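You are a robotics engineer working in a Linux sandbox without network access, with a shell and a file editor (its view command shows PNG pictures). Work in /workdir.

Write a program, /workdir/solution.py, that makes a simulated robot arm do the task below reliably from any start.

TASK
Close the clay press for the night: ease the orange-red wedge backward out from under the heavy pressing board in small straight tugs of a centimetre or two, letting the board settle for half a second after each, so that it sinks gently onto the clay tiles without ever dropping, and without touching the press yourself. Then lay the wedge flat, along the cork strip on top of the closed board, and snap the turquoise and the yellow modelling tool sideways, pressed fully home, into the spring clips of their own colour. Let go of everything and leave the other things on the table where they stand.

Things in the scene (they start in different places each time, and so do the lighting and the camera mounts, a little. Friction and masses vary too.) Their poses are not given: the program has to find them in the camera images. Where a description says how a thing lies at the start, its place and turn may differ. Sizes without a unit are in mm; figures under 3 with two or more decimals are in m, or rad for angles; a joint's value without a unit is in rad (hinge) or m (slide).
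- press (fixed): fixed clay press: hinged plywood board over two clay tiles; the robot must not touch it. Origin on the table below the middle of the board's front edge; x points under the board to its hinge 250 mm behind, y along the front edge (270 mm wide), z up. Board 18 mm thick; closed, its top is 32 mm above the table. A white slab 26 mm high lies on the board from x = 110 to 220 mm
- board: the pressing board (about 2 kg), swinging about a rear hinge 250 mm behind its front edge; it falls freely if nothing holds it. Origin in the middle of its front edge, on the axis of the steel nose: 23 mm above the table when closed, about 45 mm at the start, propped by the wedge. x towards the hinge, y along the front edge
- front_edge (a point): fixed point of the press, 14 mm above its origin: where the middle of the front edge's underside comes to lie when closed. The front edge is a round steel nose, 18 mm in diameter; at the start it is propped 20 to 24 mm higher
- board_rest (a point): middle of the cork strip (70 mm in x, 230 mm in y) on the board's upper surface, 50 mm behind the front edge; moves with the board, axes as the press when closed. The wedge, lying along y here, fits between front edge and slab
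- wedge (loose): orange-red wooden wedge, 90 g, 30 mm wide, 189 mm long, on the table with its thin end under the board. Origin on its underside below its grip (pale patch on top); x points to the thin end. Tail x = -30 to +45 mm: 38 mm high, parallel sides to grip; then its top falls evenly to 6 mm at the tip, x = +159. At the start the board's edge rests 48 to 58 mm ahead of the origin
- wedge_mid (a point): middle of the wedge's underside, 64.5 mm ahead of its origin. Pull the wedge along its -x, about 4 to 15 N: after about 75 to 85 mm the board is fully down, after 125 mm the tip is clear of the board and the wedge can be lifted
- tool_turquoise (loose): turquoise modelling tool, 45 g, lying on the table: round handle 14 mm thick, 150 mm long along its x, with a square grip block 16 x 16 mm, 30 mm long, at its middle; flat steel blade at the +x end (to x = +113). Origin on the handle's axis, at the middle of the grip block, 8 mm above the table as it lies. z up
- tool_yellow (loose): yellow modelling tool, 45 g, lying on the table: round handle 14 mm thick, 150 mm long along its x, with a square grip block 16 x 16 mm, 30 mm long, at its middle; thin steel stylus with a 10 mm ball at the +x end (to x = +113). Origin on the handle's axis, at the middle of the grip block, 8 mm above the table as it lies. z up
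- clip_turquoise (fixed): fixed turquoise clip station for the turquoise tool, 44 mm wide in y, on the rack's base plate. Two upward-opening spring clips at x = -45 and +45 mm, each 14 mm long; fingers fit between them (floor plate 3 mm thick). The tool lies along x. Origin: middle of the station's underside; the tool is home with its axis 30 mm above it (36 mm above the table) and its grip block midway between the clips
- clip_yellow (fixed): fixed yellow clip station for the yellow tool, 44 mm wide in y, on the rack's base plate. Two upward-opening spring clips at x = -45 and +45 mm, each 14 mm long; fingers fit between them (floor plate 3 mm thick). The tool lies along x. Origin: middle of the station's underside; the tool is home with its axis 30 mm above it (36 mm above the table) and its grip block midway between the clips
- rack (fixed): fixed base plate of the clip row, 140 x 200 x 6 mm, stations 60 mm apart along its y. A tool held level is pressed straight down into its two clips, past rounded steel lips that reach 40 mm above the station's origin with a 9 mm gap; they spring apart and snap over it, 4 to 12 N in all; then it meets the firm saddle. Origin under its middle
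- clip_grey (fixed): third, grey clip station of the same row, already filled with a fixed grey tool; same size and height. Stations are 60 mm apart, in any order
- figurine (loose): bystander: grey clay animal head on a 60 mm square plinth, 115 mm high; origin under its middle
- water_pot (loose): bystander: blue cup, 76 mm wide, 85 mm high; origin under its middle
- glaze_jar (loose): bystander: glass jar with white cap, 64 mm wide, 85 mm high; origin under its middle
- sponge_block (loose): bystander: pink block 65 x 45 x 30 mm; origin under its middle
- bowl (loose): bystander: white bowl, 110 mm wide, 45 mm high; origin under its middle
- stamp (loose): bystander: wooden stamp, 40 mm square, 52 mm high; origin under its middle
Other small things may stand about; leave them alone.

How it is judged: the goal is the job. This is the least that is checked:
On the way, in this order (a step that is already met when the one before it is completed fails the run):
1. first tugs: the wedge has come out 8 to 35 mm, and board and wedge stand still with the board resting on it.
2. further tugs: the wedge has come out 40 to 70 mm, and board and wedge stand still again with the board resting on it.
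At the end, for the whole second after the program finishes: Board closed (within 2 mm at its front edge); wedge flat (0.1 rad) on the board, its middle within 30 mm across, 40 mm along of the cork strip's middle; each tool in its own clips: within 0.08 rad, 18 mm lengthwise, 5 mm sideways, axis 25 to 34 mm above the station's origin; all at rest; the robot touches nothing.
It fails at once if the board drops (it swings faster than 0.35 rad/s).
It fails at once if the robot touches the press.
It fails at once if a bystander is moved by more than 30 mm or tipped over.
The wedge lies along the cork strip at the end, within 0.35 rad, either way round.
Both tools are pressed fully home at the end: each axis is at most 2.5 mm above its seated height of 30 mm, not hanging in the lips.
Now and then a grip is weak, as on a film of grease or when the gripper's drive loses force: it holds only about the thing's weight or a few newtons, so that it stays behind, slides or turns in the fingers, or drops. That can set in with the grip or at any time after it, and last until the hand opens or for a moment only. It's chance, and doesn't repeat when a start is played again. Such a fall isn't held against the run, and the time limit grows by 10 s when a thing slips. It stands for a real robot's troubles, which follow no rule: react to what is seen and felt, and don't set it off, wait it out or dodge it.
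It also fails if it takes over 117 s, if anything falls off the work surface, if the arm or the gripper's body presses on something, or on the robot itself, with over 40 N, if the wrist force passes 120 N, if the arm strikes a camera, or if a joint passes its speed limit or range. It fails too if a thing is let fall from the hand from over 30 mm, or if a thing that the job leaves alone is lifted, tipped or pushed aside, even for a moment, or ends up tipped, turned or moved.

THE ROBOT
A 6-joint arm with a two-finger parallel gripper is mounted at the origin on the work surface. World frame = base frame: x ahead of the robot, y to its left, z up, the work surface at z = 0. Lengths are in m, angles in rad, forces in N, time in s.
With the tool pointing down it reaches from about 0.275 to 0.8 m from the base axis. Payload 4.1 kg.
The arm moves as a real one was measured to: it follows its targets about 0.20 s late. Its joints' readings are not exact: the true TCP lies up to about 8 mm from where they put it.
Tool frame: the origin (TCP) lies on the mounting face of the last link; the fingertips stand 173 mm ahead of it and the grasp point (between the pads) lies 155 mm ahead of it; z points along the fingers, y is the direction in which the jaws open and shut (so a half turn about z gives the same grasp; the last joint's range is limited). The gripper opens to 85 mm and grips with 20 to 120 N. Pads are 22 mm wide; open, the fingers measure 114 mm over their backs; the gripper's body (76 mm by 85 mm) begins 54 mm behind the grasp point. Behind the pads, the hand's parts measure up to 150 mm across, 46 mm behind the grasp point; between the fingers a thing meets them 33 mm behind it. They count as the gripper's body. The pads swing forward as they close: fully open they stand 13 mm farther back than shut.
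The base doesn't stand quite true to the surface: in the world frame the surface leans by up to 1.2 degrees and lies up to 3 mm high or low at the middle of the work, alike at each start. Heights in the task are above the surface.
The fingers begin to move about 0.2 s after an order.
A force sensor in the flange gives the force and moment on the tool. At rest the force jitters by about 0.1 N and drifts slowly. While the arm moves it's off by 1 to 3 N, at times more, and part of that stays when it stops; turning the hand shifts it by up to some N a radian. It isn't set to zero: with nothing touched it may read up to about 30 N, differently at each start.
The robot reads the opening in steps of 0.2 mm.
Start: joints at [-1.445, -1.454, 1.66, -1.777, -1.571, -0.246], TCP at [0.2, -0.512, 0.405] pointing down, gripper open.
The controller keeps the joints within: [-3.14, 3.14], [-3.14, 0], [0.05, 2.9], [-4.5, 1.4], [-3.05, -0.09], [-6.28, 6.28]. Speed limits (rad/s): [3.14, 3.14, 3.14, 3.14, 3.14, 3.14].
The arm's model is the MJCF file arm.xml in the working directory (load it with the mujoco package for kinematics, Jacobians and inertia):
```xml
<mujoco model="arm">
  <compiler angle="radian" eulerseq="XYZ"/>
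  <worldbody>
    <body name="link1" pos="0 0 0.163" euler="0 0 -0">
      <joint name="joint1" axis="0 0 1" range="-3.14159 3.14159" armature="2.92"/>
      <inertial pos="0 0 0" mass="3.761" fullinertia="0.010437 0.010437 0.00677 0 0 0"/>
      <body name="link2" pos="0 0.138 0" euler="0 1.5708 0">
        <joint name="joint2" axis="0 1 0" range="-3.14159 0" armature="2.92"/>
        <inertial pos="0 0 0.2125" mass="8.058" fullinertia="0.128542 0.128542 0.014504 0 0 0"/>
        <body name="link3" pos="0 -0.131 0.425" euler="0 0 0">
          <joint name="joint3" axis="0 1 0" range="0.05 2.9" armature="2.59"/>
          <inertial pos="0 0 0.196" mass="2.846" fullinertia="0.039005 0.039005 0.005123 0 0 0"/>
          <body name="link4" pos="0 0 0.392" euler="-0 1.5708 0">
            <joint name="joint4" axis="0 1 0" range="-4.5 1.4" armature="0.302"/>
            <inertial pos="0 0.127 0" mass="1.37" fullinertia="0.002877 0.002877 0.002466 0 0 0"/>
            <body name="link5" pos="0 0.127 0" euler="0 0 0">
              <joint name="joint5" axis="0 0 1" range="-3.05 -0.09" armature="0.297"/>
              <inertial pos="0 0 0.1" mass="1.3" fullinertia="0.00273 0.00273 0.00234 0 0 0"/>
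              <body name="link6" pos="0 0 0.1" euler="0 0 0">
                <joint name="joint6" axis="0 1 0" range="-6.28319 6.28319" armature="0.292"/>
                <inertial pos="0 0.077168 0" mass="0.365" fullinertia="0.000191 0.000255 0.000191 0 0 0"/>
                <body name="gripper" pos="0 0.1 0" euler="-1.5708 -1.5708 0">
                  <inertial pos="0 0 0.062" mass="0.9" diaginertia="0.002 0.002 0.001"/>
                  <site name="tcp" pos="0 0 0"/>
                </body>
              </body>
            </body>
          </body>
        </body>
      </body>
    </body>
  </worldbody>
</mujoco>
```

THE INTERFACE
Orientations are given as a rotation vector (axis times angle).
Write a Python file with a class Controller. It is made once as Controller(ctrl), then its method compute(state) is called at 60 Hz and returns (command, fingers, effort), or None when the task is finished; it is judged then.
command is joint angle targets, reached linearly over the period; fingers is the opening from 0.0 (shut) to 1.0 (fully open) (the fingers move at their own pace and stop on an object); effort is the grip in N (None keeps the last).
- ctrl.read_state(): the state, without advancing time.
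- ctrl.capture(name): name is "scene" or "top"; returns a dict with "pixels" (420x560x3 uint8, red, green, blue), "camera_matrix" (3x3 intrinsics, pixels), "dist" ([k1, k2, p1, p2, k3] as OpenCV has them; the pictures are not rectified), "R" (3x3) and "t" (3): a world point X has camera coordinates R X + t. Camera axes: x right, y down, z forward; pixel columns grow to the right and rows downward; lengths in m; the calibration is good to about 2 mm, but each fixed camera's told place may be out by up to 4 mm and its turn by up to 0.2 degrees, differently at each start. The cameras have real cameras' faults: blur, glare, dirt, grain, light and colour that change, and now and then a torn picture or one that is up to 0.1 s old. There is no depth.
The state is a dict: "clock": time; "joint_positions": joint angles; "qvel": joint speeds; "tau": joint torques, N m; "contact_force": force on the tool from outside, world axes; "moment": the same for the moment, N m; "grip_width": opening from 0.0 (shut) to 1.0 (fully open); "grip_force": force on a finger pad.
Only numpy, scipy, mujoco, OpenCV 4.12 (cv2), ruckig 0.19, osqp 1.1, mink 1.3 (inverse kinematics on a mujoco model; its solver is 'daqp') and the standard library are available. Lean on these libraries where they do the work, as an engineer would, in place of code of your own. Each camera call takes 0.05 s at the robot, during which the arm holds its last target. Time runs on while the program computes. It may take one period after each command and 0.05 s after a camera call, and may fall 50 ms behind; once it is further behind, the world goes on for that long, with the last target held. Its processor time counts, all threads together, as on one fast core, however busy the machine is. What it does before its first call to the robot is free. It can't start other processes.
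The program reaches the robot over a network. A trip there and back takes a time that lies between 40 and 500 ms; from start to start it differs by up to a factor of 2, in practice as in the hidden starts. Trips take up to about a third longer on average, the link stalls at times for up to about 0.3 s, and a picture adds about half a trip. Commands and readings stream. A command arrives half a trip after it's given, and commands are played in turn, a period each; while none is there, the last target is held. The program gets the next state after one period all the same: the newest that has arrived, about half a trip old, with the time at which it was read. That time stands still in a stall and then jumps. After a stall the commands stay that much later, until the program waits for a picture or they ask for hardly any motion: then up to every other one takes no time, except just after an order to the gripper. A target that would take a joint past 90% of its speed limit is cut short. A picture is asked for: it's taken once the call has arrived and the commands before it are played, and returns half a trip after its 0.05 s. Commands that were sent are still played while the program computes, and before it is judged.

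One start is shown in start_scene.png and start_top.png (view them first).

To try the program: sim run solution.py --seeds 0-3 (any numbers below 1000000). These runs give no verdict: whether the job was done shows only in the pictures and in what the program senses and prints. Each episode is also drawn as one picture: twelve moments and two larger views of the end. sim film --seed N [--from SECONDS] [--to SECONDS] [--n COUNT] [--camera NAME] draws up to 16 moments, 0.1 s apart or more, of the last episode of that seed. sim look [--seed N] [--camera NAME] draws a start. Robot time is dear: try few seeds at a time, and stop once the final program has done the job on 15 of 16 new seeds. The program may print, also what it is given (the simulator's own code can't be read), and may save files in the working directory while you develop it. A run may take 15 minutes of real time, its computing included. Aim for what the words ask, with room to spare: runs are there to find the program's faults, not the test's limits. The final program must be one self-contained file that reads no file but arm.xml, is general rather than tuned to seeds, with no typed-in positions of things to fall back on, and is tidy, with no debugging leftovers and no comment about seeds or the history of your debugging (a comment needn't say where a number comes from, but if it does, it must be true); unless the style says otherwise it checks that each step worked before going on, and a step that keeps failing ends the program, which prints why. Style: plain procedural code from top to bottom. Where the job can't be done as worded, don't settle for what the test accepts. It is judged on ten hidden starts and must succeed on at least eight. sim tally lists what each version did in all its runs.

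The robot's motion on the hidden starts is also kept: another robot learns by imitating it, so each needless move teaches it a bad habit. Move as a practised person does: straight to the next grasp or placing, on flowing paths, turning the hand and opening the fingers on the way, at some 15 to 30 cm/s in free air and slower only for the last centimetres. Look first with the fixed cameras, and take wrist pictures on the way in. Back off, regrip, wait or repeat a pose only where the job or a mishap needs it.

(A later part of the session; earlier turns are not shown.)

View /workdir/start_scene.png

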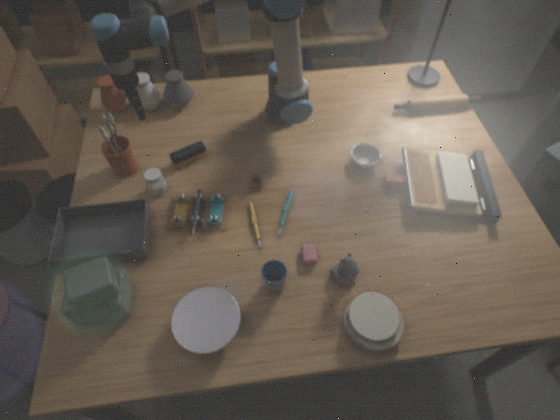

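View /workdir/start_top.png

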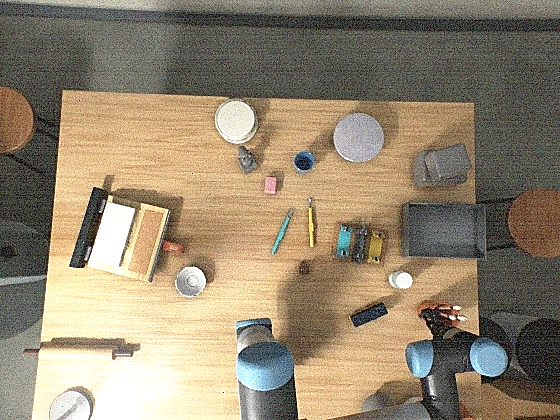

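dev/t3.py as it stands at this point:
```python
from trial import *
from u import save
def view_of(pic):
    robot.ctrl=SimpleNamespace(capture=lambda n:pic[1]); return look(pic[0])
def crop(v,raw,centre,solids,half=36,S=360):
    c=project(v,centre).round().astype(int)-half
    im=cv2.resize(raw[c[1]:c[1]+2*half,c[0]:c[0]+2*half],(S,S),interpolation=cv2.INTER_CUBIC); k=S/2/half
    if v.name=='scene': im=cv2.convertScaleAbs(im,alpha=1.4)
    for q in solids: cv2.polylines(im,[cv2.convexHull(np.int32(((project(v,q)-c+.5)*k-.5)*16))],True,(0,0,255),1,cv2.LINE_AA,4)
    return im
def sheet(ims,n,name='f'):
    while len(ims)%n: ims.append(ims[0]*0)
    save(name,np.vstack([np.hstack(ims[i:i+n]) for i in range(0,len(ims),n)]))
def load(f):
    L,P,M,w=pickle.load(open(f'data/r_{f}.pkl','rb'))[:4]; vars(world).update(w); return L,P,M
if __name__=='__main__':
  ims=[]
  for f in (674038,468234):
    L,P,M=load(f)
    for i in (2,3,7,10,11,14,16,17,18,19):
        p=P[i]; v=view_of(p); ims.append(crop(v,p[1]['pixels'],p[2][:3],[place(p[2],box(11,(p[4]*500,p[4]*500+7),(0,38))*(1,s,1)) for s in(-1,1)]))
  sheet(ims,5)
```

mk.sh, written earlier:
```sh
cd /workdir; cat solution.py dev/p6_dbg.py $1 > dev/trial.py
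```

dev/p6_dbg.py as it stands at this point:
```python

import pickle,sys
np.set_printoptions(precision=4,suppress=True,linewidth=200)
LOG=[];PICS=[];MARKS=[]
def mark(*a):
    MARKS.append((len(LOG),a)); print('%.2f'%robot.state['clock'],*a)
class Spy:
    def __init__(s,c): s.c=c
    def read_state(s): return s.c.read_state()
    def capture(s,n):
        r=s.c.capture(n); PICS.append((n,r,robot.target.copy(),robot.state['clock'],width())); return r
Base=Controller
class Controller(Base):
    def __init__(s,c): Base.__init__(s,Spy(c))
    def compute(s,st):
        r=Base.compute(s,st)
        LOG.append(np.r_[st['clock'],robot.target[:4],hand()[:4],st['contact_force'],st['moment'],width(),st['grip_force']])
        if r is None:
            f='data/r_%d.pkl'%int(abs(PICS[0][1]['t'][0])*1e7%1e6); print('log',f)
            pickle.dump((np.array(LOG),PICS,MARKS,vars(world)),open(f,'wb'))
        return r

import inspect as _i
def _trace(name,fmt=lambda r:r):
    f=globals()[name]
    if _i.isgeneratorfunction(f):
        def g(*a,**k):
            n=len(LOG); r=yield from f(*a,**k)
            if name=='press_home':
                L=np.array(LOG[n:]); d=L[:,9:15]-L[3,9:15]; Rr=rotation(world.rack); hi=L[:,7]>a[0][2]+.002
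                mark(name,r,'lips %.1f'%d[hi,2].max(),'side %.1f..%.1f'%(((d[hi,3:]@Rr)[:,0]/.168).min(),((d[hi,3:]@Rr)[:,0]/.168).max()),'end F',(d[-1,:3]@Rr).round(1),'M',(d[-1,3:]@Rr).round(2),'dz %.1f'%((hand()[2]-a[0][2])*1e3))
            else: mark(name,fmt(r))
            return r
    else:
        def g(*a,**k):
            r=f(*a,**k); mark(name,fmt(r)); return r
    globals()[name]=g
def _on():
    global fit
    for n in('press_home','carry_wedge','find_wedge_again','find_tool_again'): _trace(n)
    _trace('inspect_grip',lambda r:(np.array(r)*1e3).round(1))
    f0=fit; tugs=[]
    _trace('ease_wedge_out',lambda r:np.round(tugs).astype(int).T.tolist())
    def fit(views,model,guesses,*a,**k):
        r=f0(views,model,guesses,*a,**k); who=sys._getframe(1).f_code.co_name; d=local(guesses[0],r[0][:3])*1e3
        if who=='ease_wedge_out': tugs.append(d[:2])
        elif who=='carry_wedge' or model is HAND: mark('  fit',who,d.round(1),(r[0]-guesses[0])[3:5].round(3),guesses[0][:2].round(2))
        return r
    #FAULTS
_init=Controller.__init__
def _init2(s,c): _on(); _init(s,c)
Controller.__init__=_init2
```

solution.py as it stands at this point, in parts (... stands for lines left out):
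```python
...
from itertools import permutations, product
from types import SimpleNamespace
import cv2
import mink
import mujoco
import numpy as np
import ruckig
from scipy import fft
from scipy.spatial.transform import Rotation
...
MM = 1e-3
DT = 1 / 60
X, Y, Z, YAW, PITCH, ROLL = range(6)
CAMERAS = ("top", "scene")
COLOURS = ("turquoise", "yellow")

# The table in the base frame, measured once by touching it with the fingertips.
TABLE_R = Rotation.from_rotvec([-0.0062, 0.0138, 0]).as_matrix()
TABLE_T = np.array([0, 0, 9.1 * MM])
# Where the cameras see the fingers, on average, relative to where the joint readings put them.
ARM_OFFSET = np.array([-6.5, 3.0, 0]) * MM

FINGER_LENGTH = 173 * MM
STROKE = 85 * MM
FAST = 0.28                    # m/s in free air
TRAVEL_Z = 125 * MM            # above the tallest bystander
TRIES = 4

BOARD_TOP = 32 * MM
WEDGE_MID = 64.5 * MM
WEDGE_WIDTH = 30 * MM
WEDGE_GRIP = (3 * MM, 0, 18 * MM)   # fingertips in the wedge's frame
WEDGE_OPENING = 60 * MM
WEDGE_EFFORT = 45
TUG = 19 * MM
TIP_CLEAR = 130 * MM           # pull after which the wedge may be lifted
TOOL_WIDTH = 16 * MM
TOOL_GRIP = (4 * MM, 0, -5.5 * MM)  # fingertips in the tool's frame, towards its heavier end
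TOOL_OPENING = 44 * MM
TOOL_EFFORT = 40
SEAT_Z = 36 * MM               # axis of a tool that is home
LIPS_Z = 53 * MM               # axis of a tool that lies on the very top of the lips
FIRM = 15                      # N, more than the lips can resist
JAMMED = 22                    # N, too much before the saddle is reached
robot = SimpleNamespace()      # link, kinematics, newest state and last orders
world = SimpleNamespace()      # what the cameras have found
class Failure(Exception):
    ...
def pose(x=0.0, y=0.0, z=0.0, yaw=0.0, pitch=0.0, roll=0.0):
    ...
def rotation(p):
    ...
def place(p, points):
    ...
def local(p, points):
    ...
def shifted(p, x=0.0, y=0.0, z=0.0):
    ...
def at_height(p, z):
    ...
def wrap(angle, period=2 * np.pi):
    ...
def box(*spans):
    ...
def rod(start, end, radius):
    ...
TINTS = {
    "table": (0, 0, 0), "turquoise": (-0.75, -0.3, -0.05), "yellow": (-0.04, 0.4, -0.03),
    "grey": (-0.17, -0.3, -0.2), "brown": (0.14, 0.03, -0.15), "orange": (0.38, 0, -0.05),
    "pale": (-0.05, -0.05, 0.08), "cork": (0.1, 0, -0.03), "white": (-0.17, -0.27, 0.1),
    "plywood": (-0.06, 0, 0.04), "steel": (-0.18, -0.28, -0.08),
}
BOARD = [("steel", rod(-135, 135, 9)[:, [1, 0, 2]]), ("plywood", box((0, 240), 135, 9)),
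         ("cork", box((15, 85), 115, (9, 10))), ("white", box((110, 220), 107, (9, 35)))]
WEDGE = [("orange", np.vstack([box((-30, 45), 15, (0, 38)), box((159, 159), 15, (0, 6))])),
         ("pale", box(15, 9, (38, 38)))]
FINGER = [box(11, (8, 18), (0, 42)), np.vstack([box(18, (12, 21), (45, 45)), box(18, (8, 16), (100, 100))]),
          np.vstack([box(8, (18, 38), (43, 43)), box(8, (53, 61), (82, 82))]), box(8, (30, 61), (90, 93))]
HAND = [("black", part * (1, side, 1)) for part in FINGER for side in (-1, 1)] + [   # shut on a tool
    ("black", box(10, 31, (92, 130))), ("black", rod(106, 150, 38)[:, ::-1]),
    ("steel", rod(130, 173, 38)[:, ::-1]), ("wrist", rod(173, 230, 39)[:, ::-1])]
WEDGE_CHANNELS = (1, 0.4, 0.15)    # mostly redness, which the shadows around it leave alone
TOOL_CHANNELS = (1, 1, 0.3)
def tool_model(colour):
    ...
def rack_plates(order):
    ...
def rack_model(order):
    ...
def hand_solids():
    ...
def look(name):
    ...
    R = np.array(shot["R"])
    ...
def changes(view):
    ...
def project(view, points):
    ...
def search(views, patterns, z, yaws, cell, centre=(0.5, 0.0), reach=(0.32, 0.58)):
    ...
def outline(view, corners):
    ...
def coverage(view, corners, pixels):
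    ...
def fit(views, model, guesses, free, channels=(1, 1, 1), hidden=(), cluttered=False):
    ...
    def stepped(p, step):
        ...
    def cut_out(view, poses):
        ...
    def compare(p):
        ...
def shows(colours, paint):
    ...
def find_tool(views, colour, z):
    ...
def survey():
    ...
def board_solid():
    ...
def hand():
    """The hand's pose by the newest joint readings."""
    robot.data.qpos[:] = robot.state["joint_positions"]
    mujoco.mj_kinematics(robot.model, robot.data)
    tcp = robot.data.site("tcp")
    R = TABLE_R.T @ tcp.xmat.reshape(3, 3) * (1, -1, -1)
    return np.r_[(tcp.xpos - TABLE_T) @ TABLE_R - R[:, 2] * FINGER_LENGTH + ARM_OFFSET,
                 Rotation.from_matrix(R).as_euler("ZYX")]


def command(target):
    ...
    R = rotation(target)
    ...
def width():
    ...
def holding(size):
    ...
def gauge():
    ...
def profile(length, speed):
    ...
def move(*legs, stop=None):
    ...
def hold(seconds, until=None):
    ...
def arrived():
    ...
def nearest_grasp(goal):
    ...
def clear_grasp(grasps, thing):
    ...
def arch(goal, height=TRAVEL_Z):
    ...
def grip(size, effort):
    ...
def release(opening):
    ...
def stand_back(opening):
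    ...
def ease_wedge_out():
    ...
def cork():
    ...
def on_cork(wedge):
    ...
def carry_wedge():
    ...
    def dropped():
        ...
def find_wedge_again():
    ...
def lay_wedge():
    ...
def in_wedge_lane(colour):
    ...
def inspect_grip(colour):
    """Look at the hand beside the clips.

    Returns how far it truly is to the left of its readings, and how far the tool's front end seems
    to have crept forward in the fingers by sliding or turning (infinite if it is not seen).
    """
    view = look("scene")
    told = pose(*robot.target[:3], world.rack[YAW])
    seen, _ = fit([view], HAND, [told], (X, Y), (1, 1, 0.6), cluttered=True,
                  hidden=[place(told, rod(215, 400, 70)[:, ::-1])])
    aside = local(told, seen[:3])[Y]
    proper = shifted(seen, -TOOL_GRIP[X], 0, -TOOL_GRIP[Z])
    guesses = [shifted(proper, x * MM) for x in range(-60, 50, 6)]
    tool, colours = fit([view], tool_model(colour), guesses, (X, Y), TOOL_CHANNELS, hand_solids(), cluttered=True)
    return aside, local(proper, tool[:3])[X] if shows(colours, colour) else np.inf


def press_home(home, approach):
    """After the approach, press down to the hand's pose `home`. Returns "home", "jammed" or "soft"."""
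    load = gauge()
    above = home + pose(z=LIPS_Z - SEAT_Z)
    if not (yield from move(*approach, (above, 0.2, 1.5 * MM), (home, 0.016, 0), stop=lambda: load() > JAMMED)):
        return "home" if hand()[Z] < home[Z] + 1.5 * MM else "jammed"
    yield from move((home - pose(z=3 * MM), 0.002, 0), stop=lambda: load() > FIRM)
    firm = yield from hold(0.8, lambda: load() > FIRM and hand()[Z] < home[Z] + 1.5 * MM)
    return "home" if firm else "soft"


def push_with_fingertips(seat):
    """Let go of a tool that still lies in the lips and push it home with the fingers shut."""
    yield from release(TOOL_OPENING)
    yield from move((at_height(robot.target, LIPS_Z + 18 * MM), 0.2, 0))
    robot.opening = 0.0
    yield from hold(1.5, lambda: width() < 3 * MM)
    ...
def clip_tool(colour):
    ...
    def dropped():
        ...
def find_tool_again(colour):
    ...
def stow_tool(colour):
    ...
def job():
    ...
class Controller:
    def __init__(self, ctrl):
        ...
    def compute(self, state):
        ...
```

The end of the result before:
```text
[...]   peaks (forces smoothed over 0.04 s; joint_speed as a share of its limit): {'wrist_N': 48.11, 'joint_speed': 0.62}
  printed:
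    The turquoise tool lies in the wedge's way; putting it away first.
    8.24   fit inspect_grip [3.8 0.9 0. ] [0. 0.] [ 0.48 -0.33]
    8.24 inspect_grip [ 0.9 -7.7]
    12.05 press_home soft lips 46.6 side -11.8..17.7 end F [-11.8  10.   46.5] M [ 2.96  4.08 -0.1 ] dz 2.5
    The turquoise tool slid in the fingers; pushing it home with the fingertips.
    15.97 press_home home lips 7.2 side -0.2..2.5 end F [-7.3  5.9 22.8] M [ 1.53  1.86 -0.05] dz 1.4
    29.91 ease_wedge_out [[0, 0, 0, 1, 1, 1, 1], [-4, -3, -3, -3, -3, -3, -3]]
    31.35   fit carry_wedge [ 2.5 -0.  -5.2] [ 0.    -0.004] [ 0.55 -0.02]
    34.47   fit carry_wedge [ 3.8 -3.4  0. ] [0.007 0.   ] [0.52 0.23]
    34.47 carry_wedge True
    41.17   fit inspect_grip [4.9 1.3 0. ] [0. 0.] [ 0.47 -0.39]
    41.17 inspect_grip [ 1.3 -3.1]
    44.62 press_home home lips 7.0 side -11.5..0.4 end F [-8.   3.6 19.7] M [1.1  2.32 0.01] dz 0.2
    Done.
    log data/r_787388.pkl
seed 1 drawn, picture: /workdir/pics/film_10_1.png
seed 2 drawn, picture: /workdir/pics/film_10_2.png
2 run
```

```bash
cd /workdir; cat > dev/t6.py <<'E'
from t3 import *
def show(f,step=8):
  L,P,M=load(f)
  for j,(n,a) in enumerate(M):
    if a[0]=='press_home':
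        n0=M[j-1][0]; S=L[n0:n]; d=S[:,9:15]-S[3,9:15]; R=rotation(world.rack); print(f,a[:2])
        for i in range(0,len(S),step):
            if S[i,7]<.048: print('  z %.1f'%(S[i,7]*1e3-30.5),(d[i,:3]@R).round(1),(d[i,3:]@R).round(2),'w %.1f g %.0f'%(S[i,15]*1e3,S[i,16]), 'dev',((S[i,4:6]-S[i,:2])*1e3).round(1))
if __name__=='__main__':
  for f in sys.argv[1:]: show(f,6)
E
python dev/t6.py 468234 787388
```

View /workdir/pics/film_10_2.png

```text
468234 ('press_home', 'home')
  z 16.0 [-0.2 -0.8  4.3] [-0.25  0.11  0.02] w 14.8 g 41 dev [-32084.7     -0. ]
  z 14.8 [ 0.2 -2.5  6. ] [-0.75  0.07  0.02] w 14.8 g 41 dev [-32176.4      0.2]
  z 13.4 [ 0.8 -4.   6. ] [-1.17  0.05  0.04] w 14.8 g 41 dev [-32276.4      0.2]
  z 11.6 [ 0.6 -5.   5.1] [-1.52  0.04  0.05] w 14.8 g 41 dev [-32384.7      0.2]
  z 10.1 [ 0.1 -4.8  5.1] [-1.33  0.04  0.06] w 14.8 g 41 dev [-32476.4      0.1]
  z 8.2 [ 0.2 -5.5  3.9] [-1.4   0.01  0.06] w 14.8 g 41 dev [-32584.7      0.1]
  z 6.5 [ 0.3 -5.7  2.3] [-1.44 -0.02  0.07] w 14.8 g 40 dev [-32684.7     -0. ]
  z 5.4 [ 0.3 -5.5  1.2] [-1.47 -0.01  0.05] w 14.8 g 40 dev [-32743.1     -0. ]
  z 3.0 [ 0.7 -6.3 -0.6] [-1.62 -0.02  0.06] w 14.8 g 40 dev [-32884.7     -0.2]
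  z 1.6 [-0.1 -5.6 -1.5] [-1.39 -0.02  0.06] w 14.8 g 40 dev [-32968.1     -0.2]
  z 0.6 [-0.6 -4.8  1.4] [-1.13  0.19  0.06] w 14.8 g 40 dev [-33068.1     -0.2]
  z 0.4 [-3.7 -2.6  7. ] [-0.58  1.09  0.03] w 14.8 g 41 dev [-33184.7     -0.2]
  z 0.3 [-5.2 -1.9 10.1] [-0.35  1.5   0.03] w 14.8 g 41 dev [-33284.7     -0.1]
  z 0.2 [-6.5 -1.1 12.6] [-0.15  1.82  0.01] w 14.8 g 42 dev [-33376.4     -0.1]
  z 0.2 [-7.6 -0.4 14.7] [0.04 2.14 0.  ] w 14.8 g 42 dev [-33484.7     -0.1]
  z 0.1 [-8.5  0.4 17.1] [ 0.23  2.46 -0.  ] w 14.8 g 42 dev [-33576.4     -0.1]
  z 0.1 [-9.9  1.4 19.7] [ 0.45  2.82 -0.01] w 14.8 g 42 dev [-33684.7     -0.1]
468234 ('press_home', 'home')
  z 16.2 [ 0.4 -1.4  5.1] [-0.34  0.08  0.01] w 14.8 g 41 dev [-41301.4     -0. ]
  z 14.7 [ 1.  -3.6  6.3] [-0.88  0.06  0.03] w 14.8 g 41 dev [-41418.1      0.2]
  z 13.2 [ 1.9 -5.6  6.1] [-1.31  0.03  0.05] w 14.8 g 41 dev [-41518.1      0.2]
  z 11.3 [ 1.4 -7.1  5. ] [-1.67  0.01  0.08] w 14.8 g 41 dev [-41634.7      0.1]
  z 9.6 [ 1.2 -6.2  4.5] [-1.47  0.02  0.06] w 14.8 g 41 dev [-41734.7      0. ]
  z 8.0 [ 0.9 -6.   3. ] [-1.54  0.01  0.06] w 14.8 g 41 dev [-41826.4      0. ]
  z 6.2 [ 0.9 -6.2  2. ] [-1.58 -0.02  0.06] w 14.8 g 40 dev [-41926.4     -0.1]
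  z 4.5 [ 1.2 -7.4  0.6] [-1.87 -0.01  0.08] w 14.8 g 40 dev [-42026.4     -0.2]
  z 3.0 [ 0.8 -6.8 -1.2] [-1.69 -0.02  0.08] w 14.8 g 40 dev [-42109.7     -0.2]
  z 2.4 [ 0.7 -6.5 -1.5] [-1.59 -0.02  0.07] w 14.8 g 40 dev [-42143.1     -0.2]
  z 2.4 [ 0.7 -6.5 -1.5] [-1.59 -0.02  0.07] w 14.8 g 40 dev [-42143.1     -0.2]
  z 0.5 [-3.  -2.5  7. ] [-0.59  1.07  0.02] w 14.8 g 41 dev [-42418.1     -0.2]
  z 0.5 [-3.5 -2.3  7.7] [-0.51  1.19  0.02] w 14.8 g 41 dev [-42493.1     -0.2]
  z 0.5 [-4.3 -1.7  9.6] [-0.35  1.43  0.01] w 14.8 g 41 dev [-42618.1     -0.2]
  z 0.4 [-5.7 -0.7 12.6] [-0.08  1.8  -0.01] w 14.8 g 42 dev [-42709.7     -0.2]
  z 0.3 [-7.5  0.8 16.8] [ 0.32  2.36 -0.01] w 14.8 g 42 dev [-42834.7     -0.1]
  z 0.3 [-8.7  1.9 19.6] [ 0.56  2.71 -0.02] w 14.8 g 42 dev [-42926.4     -0.1]
787388 ('press_home', 'soft')
  z 16.9 [-0.  -5.1  5.2] [-1.22  0.12  0.18] w 14.4 g 45 dev [-10226.1      0.1]
  z 15.4 [ 0.2 -5.8  4.8] [-1.51  0.06  0.16] w 14.4 g 45 dev [-10317.7      0.1]
  z 13.6 [-0.2 -6.1  4.1] [-1.63  0.02  0.1 ] w 14.4 g 45 dev [-10426.1      0.1]
  z 11.9 [-0.1 -7.2  2.4] [-1.78 -0.09  0.1 ] w 14.4 g 45 dev [-10526.1      0. ]
  z 10.2 [ 0.3 -7.8  1.4] [-1.97 -0.13  0.11] w 14.4 g 45 dev [-10626.1     -0. ]
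  z 8.6 [ 0.6 -6.4  0.3] [-1.81 -0.13  0.09] w 14.4 g 45 dev [-10717.7     -0. ]
  z 7.1 [ 0.9 -6.7 -0.5] [-1.79 -0.17  0.05] w 14.4 g 45 dev [-10809.4     -0.1]
  z 5.2 [ 2.2 -6.6  2.2] [-1.6  -0.39  0.05] w 14.4 g 45 dev [-10926.1      0.1]
  z 4.0 [ 3.6 -5.3  4.7] [-1.29 -0.49  0.05] w 14.4 g 45 dev [-11017.7      0.3]
  z 3.0 [-2.   0.6 22.9] [ 0.4   1.23 -0.01] w 14.4 g 47 dev [-11117.7      0.4]
  z 2.8 [-6.5  5.1 33.9] [ 1.6   2.56 -0.05] w 14.4 g 49 dev [-11217.7      0.5]
  z 2.7 [-9.3  7.8 40.4] [ 2.26  3.3  -0.08] w 14.4 g 49 dev [-11317.7      0.6]
  z 2.6 [-10.2   8.6  42.8] [ 2.55  3.61 -0.09] w 14.4 g 50 dev [-11384.4      0.6]
  z 2.6 [-11.5   9.6  45.1] [ 2.81  3.9  -0.1 ] w 14.4 g 50 dev [-11492.7      0.6]
  z 2.5 [-11.7   9.8  46. ] [ 2.92  4.02 -0.11] w 14.4 g 50 dev [-11609.4      0.6]
  z 2.5 [-12.2   9.9  46.4] [ 2.96  4.06 -0.1 ] w 14.4 g 50 dev [-11709.4      0.6]
  z 2.5 [-12.   10.1  46.3] [ 2.95  4.07 -0.11] w 14.4 g 50 dev [-11792.7      0.6]
  z 2.6 [-11.8  10.1  46.5] [ 2.96  4.08 -0.11] w 14.4 g 50 dev [-11909.4      0.6]
  z 2.5 [-11.9  10.   46.4] [ 2.97  4.08 -0.11] w 14.4 g 50 dev [-12017.7      0.6]
787388 ('press_home', 'home')
  z 2.5 [ 0.1 -0.  -0.1] [-0. -0.  0.] w 14.4 g 50 dev [-12084.4      0.6]
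  z 2.5 [-0.   0.1 -0.3] [-0.   -0.    0.01] w 14.4 g 50 dev [-12167.7      0.6]
  z 2.5 [ 0.1  0.  -0.2] [0.   0.01 0.01] w 14.4 g 50 dev [-12276.1      0.6]
  z 2.6 [ 0.2 -0.  -0.2] [-0. -0. -0.] w 14.4 g 50 dev [-12384.4      0.6]
  z 1.1 [ 12.9 -11.2 -46. ] [-3.12 -4.21  0.12] w 21.6 g 0 dev [-12492.7      0.4]
  z -0.4 [ 12.3 -10.6 -46. ] [-2.96 -4.06  0.11] w 35.0 g 0 dev [-12584.4      0. ]
  z -0.5 [ 12.  -10.7 -45.7] [-2.97 -4.07  0.11] w 44.0 g 0 dev [-12676.1     -0. ]
  z -0.6 [ 12.1 -10.7 -45.7] [-2.97 -4.07  0.11] w 44.0 g 0 dev [-12792.7     -0. ]
  z -0.6 [ 12.2 -10.4 -45.7] [-2.97 -4.07  0.11] w 44.0 g 0 dev [-12867.7     -0. ]
  z -0.3 [ 12.4 -10.7 -46. ] [-2.96 -4.07  0.11] w 44.0 g 0 dev [-12984.4     -0. ]
  z 1.8 [ 12.6 -10.3 -46.7] [-2.96 -4.07  0.11] w 44.0 g 0 dev [-13092.7     -0. ]
  z 6.5 [ 12.3 -10.4 -46.2] [-2.97 -4.07  0.1 ] w 44.0 g 0 dev [-13184.4     -0. ]
  z 14.5 [ 12.   -9.3 -45.8] [-2.98 -4.08  0.11] w 44.0 g 0 dev [-13284.4     -0. ]
  z 16.0 [ 12.   -9.7 -45.1] [-2.96 -4.06  0.1 ] w 0.0 g 0 dev [-15692.7      0. ]
  z 15.2 [  9.3  -6.8 -33.7] [-2.08 -3.24  0.08] w 0.0 g 6 dev [-15776.1      0.1]
  z 15.0 [  6.5  -5.  -27.3] [-1.62 -2.52  0.07] w 0.0 g 9 dev [-15884.4      0.2]
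  z 14.8 [  5.5  -4.2 -24.3] [-1.43 -2.2   0.07] w 0.0 g 10 dev [-15984.4      0.3]
787388 ('press_home', 'home')
  z 17.1 [-0.3 -0.8  0.3] [-0.01 -0.01 -0.01] w 14.8 g 41 dev [-42984.4     -0. ]
  z 15.6 [-0.2 -2.7  6.4] [-0.6   0.1   0.03] w 14.8 g 41 dev [-43084.4      0.1]
  z 14.1 [-0.3 -4.2  6.9] [-1.1   0.06  0.05] w 14.8 g 41 dev [-43184.4      0.1]
  z 12.6 [-0.1 -5.7  5.4] [-1.44  0.05  0.09] w 14.8 g 41 dev [-43276.1      0.1]
  z 11.2 [-0.1 -6.5  4.6] [-1.7   0.04  0.1 ] w 14.8 g 41 dev [-43367.7      0.1]
  z 9.2 [ 0.2 -5.   4.3] [-1.54  0.04  0.1 ] w 14.8 g 41 dev [-43484.4      0. ]
  z 7.7 [ 0.1 -6.   3.3] [-1.59  0.01  0.1 ] w 14.8 g 41 dev [-43567.7     -0. ]
  z 5.7 [ 0.1 -6.3  0.5] [-1.72 -0.03  0.12] w 14.8 g 41 dev [-43684.4     -0.1]
  z 4.0 [ 0.2 -6.9 -0. ] [-1.85 -0.03  0.1 ] w 14.8 g 41 dev [-43784.4     -0.1]
  z 3.1 [ 0.4 -6.2 -0.8] [-1.73 -0.04  0.11] w 14.8 g 40 dev [-43834.4     -0.2]
  z 3.1 [ 0.4 -6.2 -0.8] [-1.73 -0.04  0.11] w 14.8 g 40 dev [-43834.4     -0.2]
  z 0.6 [-1.9 -3.2  4.3] [-0.71  0.6   0.07] w 14.8 g 41 dev [-44059.4     -0.2]
  z 0.5 [-3.  -2.   6.7] [-0.41  0.9   0.05] w 14.8 g 41 dev [-44176.1     -0.1]
  z 0.5 [-4.1 -0.6  9.8] [-0.06  1.23  0.03] w 14.8 g 42 dev [-44276.1     -0.1]
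  z 0.4 [-5.4  0.8 13.3] [0.36 1.61 0.02] w 14.8 g 42 dev [-44384.4     -0.1]
  z 0.3 [-6.6  1.7 16. ] [0.66 1.9  0.02] w 14.8 g 43 dev [-44476.1     -0.1]
  z 0.3 [-7.6  2.7 18.4] [0.95 2.18 0.  ] w 14.8 g 43 dev [-44576.1     -0.1]
```

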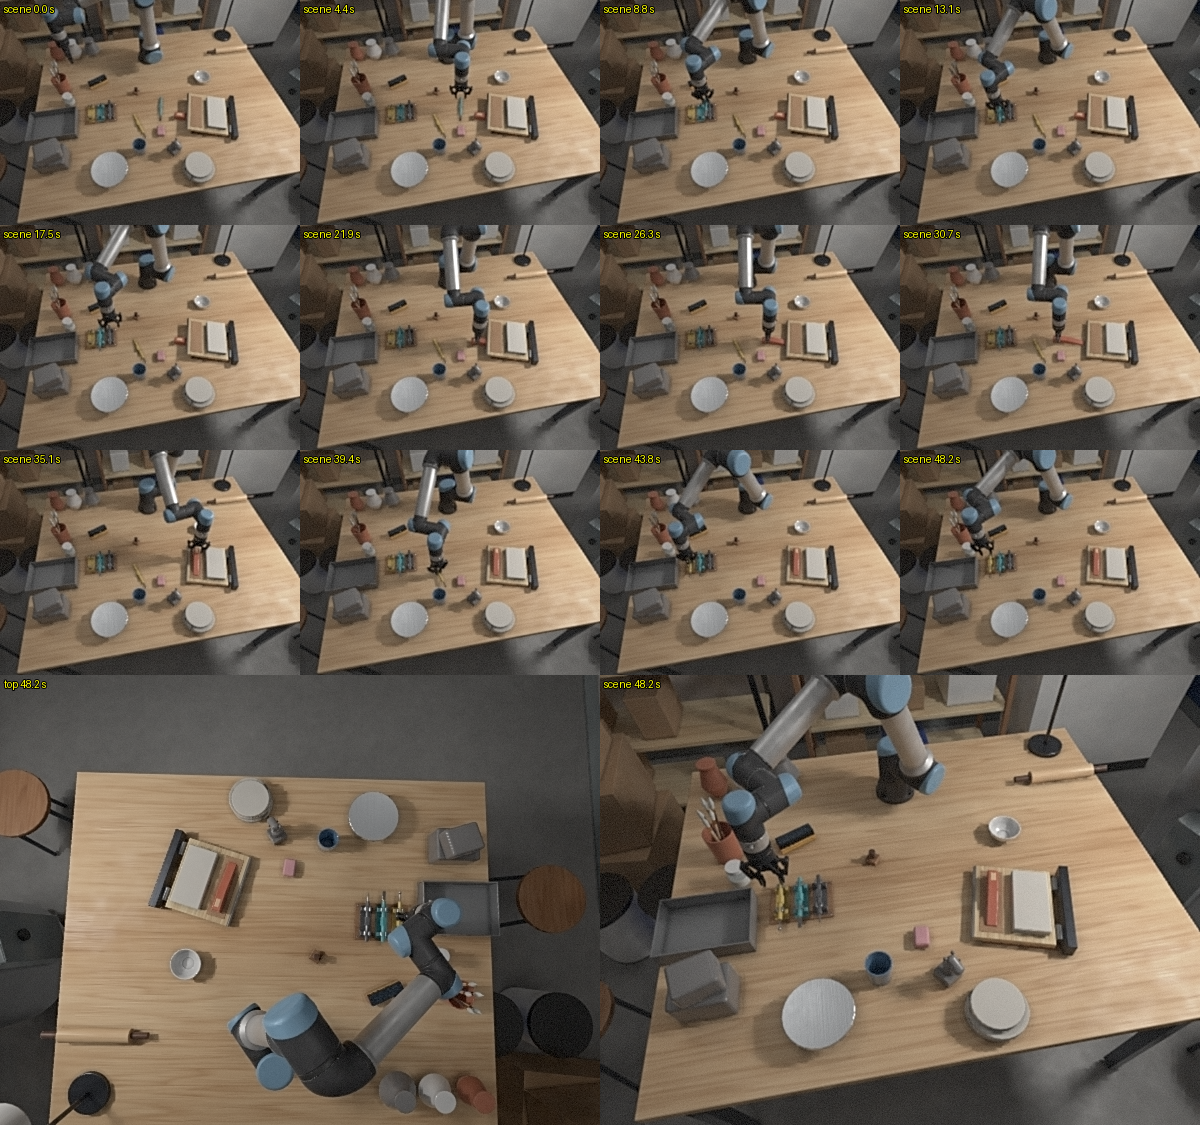

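```bash
cd /workdir; cat > dev/ed.py <<'E'
s=open('/workdir/solution.py').read()
def R(a,b):
    global s
    assert s.count(a)==1,(a,s.count(a)); s=s.replace(a,b); open('/workdir/solution.py','w').write(s)
def F(name,new):
    a=s.index('def %s('%name); b=s.index('\n\n\n',a); R(s[a:b],new.strip('\n'))
E
cd dev; python - <<'E'
from ed import R,F
F('press_home','''
def press_home(home, approach):
    """After the approach, press down to the hand's pose `home`. Returns "home", "jammed" or "soft"."""
    load = gauge()
    above = home + pose(z=LIPS_Z - SEAT_Z + 1 * MM)
    if (yield from move(*approach, (above, 0.2, 1.5 * MM), (home, 0.018, 0), stop=lambda: load() > JAMMED)):
        yield from move((home - pose(z=3 * MM), 0.002, 0), stop=lambda: load() > FIRM)
    if not (yield from hold(0.8, lambda: load() > FIRM)):
        return "soft"
    # Firm resistance well below the lips is the saddle, even if the tool has sunk a little in the fingers.
    return "home" if hand()[Z] < home[Z] + 8 * MM else "jammed"
''')
R("aside = local(told, seen[:3])[Y]\n","aside = local(told, seen[:3])[Y] + SIGHT_BIAS\n")
R("""0]) * MM

FINGER_LENGTH""","""0]) * MM
# How much further left the fingertips arrive in the clips than the hand is seen above them.
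SIGHT_BIAS = 1.8 * MM

FINGER_LENGTH""")
E
cd ..; sed -i "s|'side %.1f..%.1f'%(((d\[hi,3:\]@Rr)\[:,0\]/.168).min(),((d\[hi,3:\]@Rr)\[:,0\]/.168).max())|'side %.1f'%np.median(np.r_[(d[hi\&(L[:,7]<a[0][2]+.012),3:]@Rr)[:,0]/.26,0])|" dev/p6_dbg.py; sh dev/mk.sh; sim run dev/trial.py --seeds 0,3,4,5
```

```text
seed 0: ran (43.31 s, 0.55 s of it while the program computed)
  peaks (forces smoothed over 0.04 s; joint_speed as a share of its limit): {'wrist_N': 30.56, 'joint_speed': 0.62}
  printed:
    16.04 ease_wedge_out [[1, 1, 1, 0, -1, 0, 0], [8, 5, 2, 2, 2, 3, 3]]
    17.50   fit carry_wedge [ 0.5 -0.   3.2] [0.    0.021] [0.42 0.13]
    20.57   fit carry_wedge [ 4.6 -1.4  0. ] [-0.025  0.   ] [0.44 0.37]
    20.57 carry_wedge True
    26.92   fit inspect_grip [-2.5 -0.7  0. ] [0. 0.] [ 0.55 -0.18]
    26.92 inspect_grip [1.1 3.2]
    30.52 press_home home lips 5.9 side 0.3 end F [-8.4  6.5 20.4] M [ 1.93  2.47 -0.04] dz 0.1
    36.51   fit inspect_grip [-0.5 -0.2  0. ] [0. 0.] [ 0.56 -0.24]
    36.51 inspect_grip [ 1.6 -2.2]
    39.81 press_home home lips 5.0 side 1.0 end F [-7.4  8.3 18.8] M [ 2.31  2.24 -0.02] dz 0.2
    Done.
    log data/r_674038.pkl
seed 3: ran (46.73 s, 0.8 s of it while the program computed)
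  peaks (forces smoothed over 0.04 s; joint_speed as a share of its limit): {'wrist_N': 28.52, 'joint_speed': 0.62}
  printed:
    The yellow tool lies in the wedge's way; putting it away first.
    9.07   fit inspect_grip [ 2.  -2.1  0. ] [0. 0.] [ 0.5  -0.33]
    9.07 inspect_grip [-0.3 -0.6]
    12.47 press_home home lips 5.1 side -0.0 end F [-7.2  6.1 19.2] M [ 1.78  2.34 -0.06] dz 0.3
    27.95 ease_wedge_out [[2, 2, 2, 3, 1, 2, 3], [-3, -1, 1, 1, 1, 1, 1]]
    29.52   fit carry_wedge [ 3.3 -0.  -1. ] [ 0.    -0.016] [0.55 0.1 ]
    32.71   fit carry_wedge [ 10.1 -13.7   0. ] [0.071 0.   ] [0.51 0.35]
    32.71 carry_wedge True
    39.60   fit inspect_grip [ 3.5 -2.4  0. ] [0. 0.] [ 0.5  -0.39]
    39.60 inspect_grip [-0.6 -5.9]
    43.04 press_home home lips 5.3 side -1.2 end F [-7.5  6.6 18.4] M [ 1.78  2.28 -0.02] dz 0.3
    Done.
    log data/r_555189.pkl
seed 4: ran (46.56 s, 0.68 s of it while the program computed)
  peaks (forces smoothed over 0.04 s; joint_speed as a share of its limit): {'wrist_N': 35.36, 'joint_speed': 0.62}
  printed:
    17.78 ease_wedge_out [[0, 2, 2, 1, 1, 0, 0], [6, 5, 6, 5, 5, 5, 5]]
    19.41   fit carry_wedge [ 1.8 -0.   5.9] [0.   0.01] [0.42 0.15]
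    22.74   fit carry_wedge [ 1.5 -6.7  0. ] [0.01 0.  ] [0.45 0.38]
    22.74 carry_wedge True
    29.38   fit inspect_grip [-3.4 -1.1  0. ] [0. 0.] [ 0.49 -0.21]
    29.38 inspect_grip [0.7 3.2]
    32.96 press_home home lips 5.9 side 0.3 end F [-9.8  6.8 22.5] M [ 1.87  2.83 -0.02] dz 0.1
    39.10   fit inspect_grip [-2.2 -0.5  0. ] [0. 0.] [ 0.49 -0.27]
    39.10 inspect_grip [ 1.3 -4.3]
    42.71 press_home home lips 5.8 side 0.7 end F [-8.7  6.8 21.7] M [ 2.07  2.51 -0.02] dz 0.1
    Done.
    log data/r_586193.pkl
seed 5: ran (7.04 s, 2.02 s of it while the program computed)
  peaks (forces smoothed over 0.04 s; joint_speed as a share of its limit): {'wrist_N': 0.02, 'joint_speed': 0.0}
  printed:
    Giving up: cannot find the wedge.
    log data/r_597155.pkl
seed 0 drawn, picture: /workdir/pics/film_14_0.png
seed 3 drawn, picture: /workdir/pics/film_14_3.png
seed 4 drawn, picture: /workdir/pics/film_14_4.png
4 run
```

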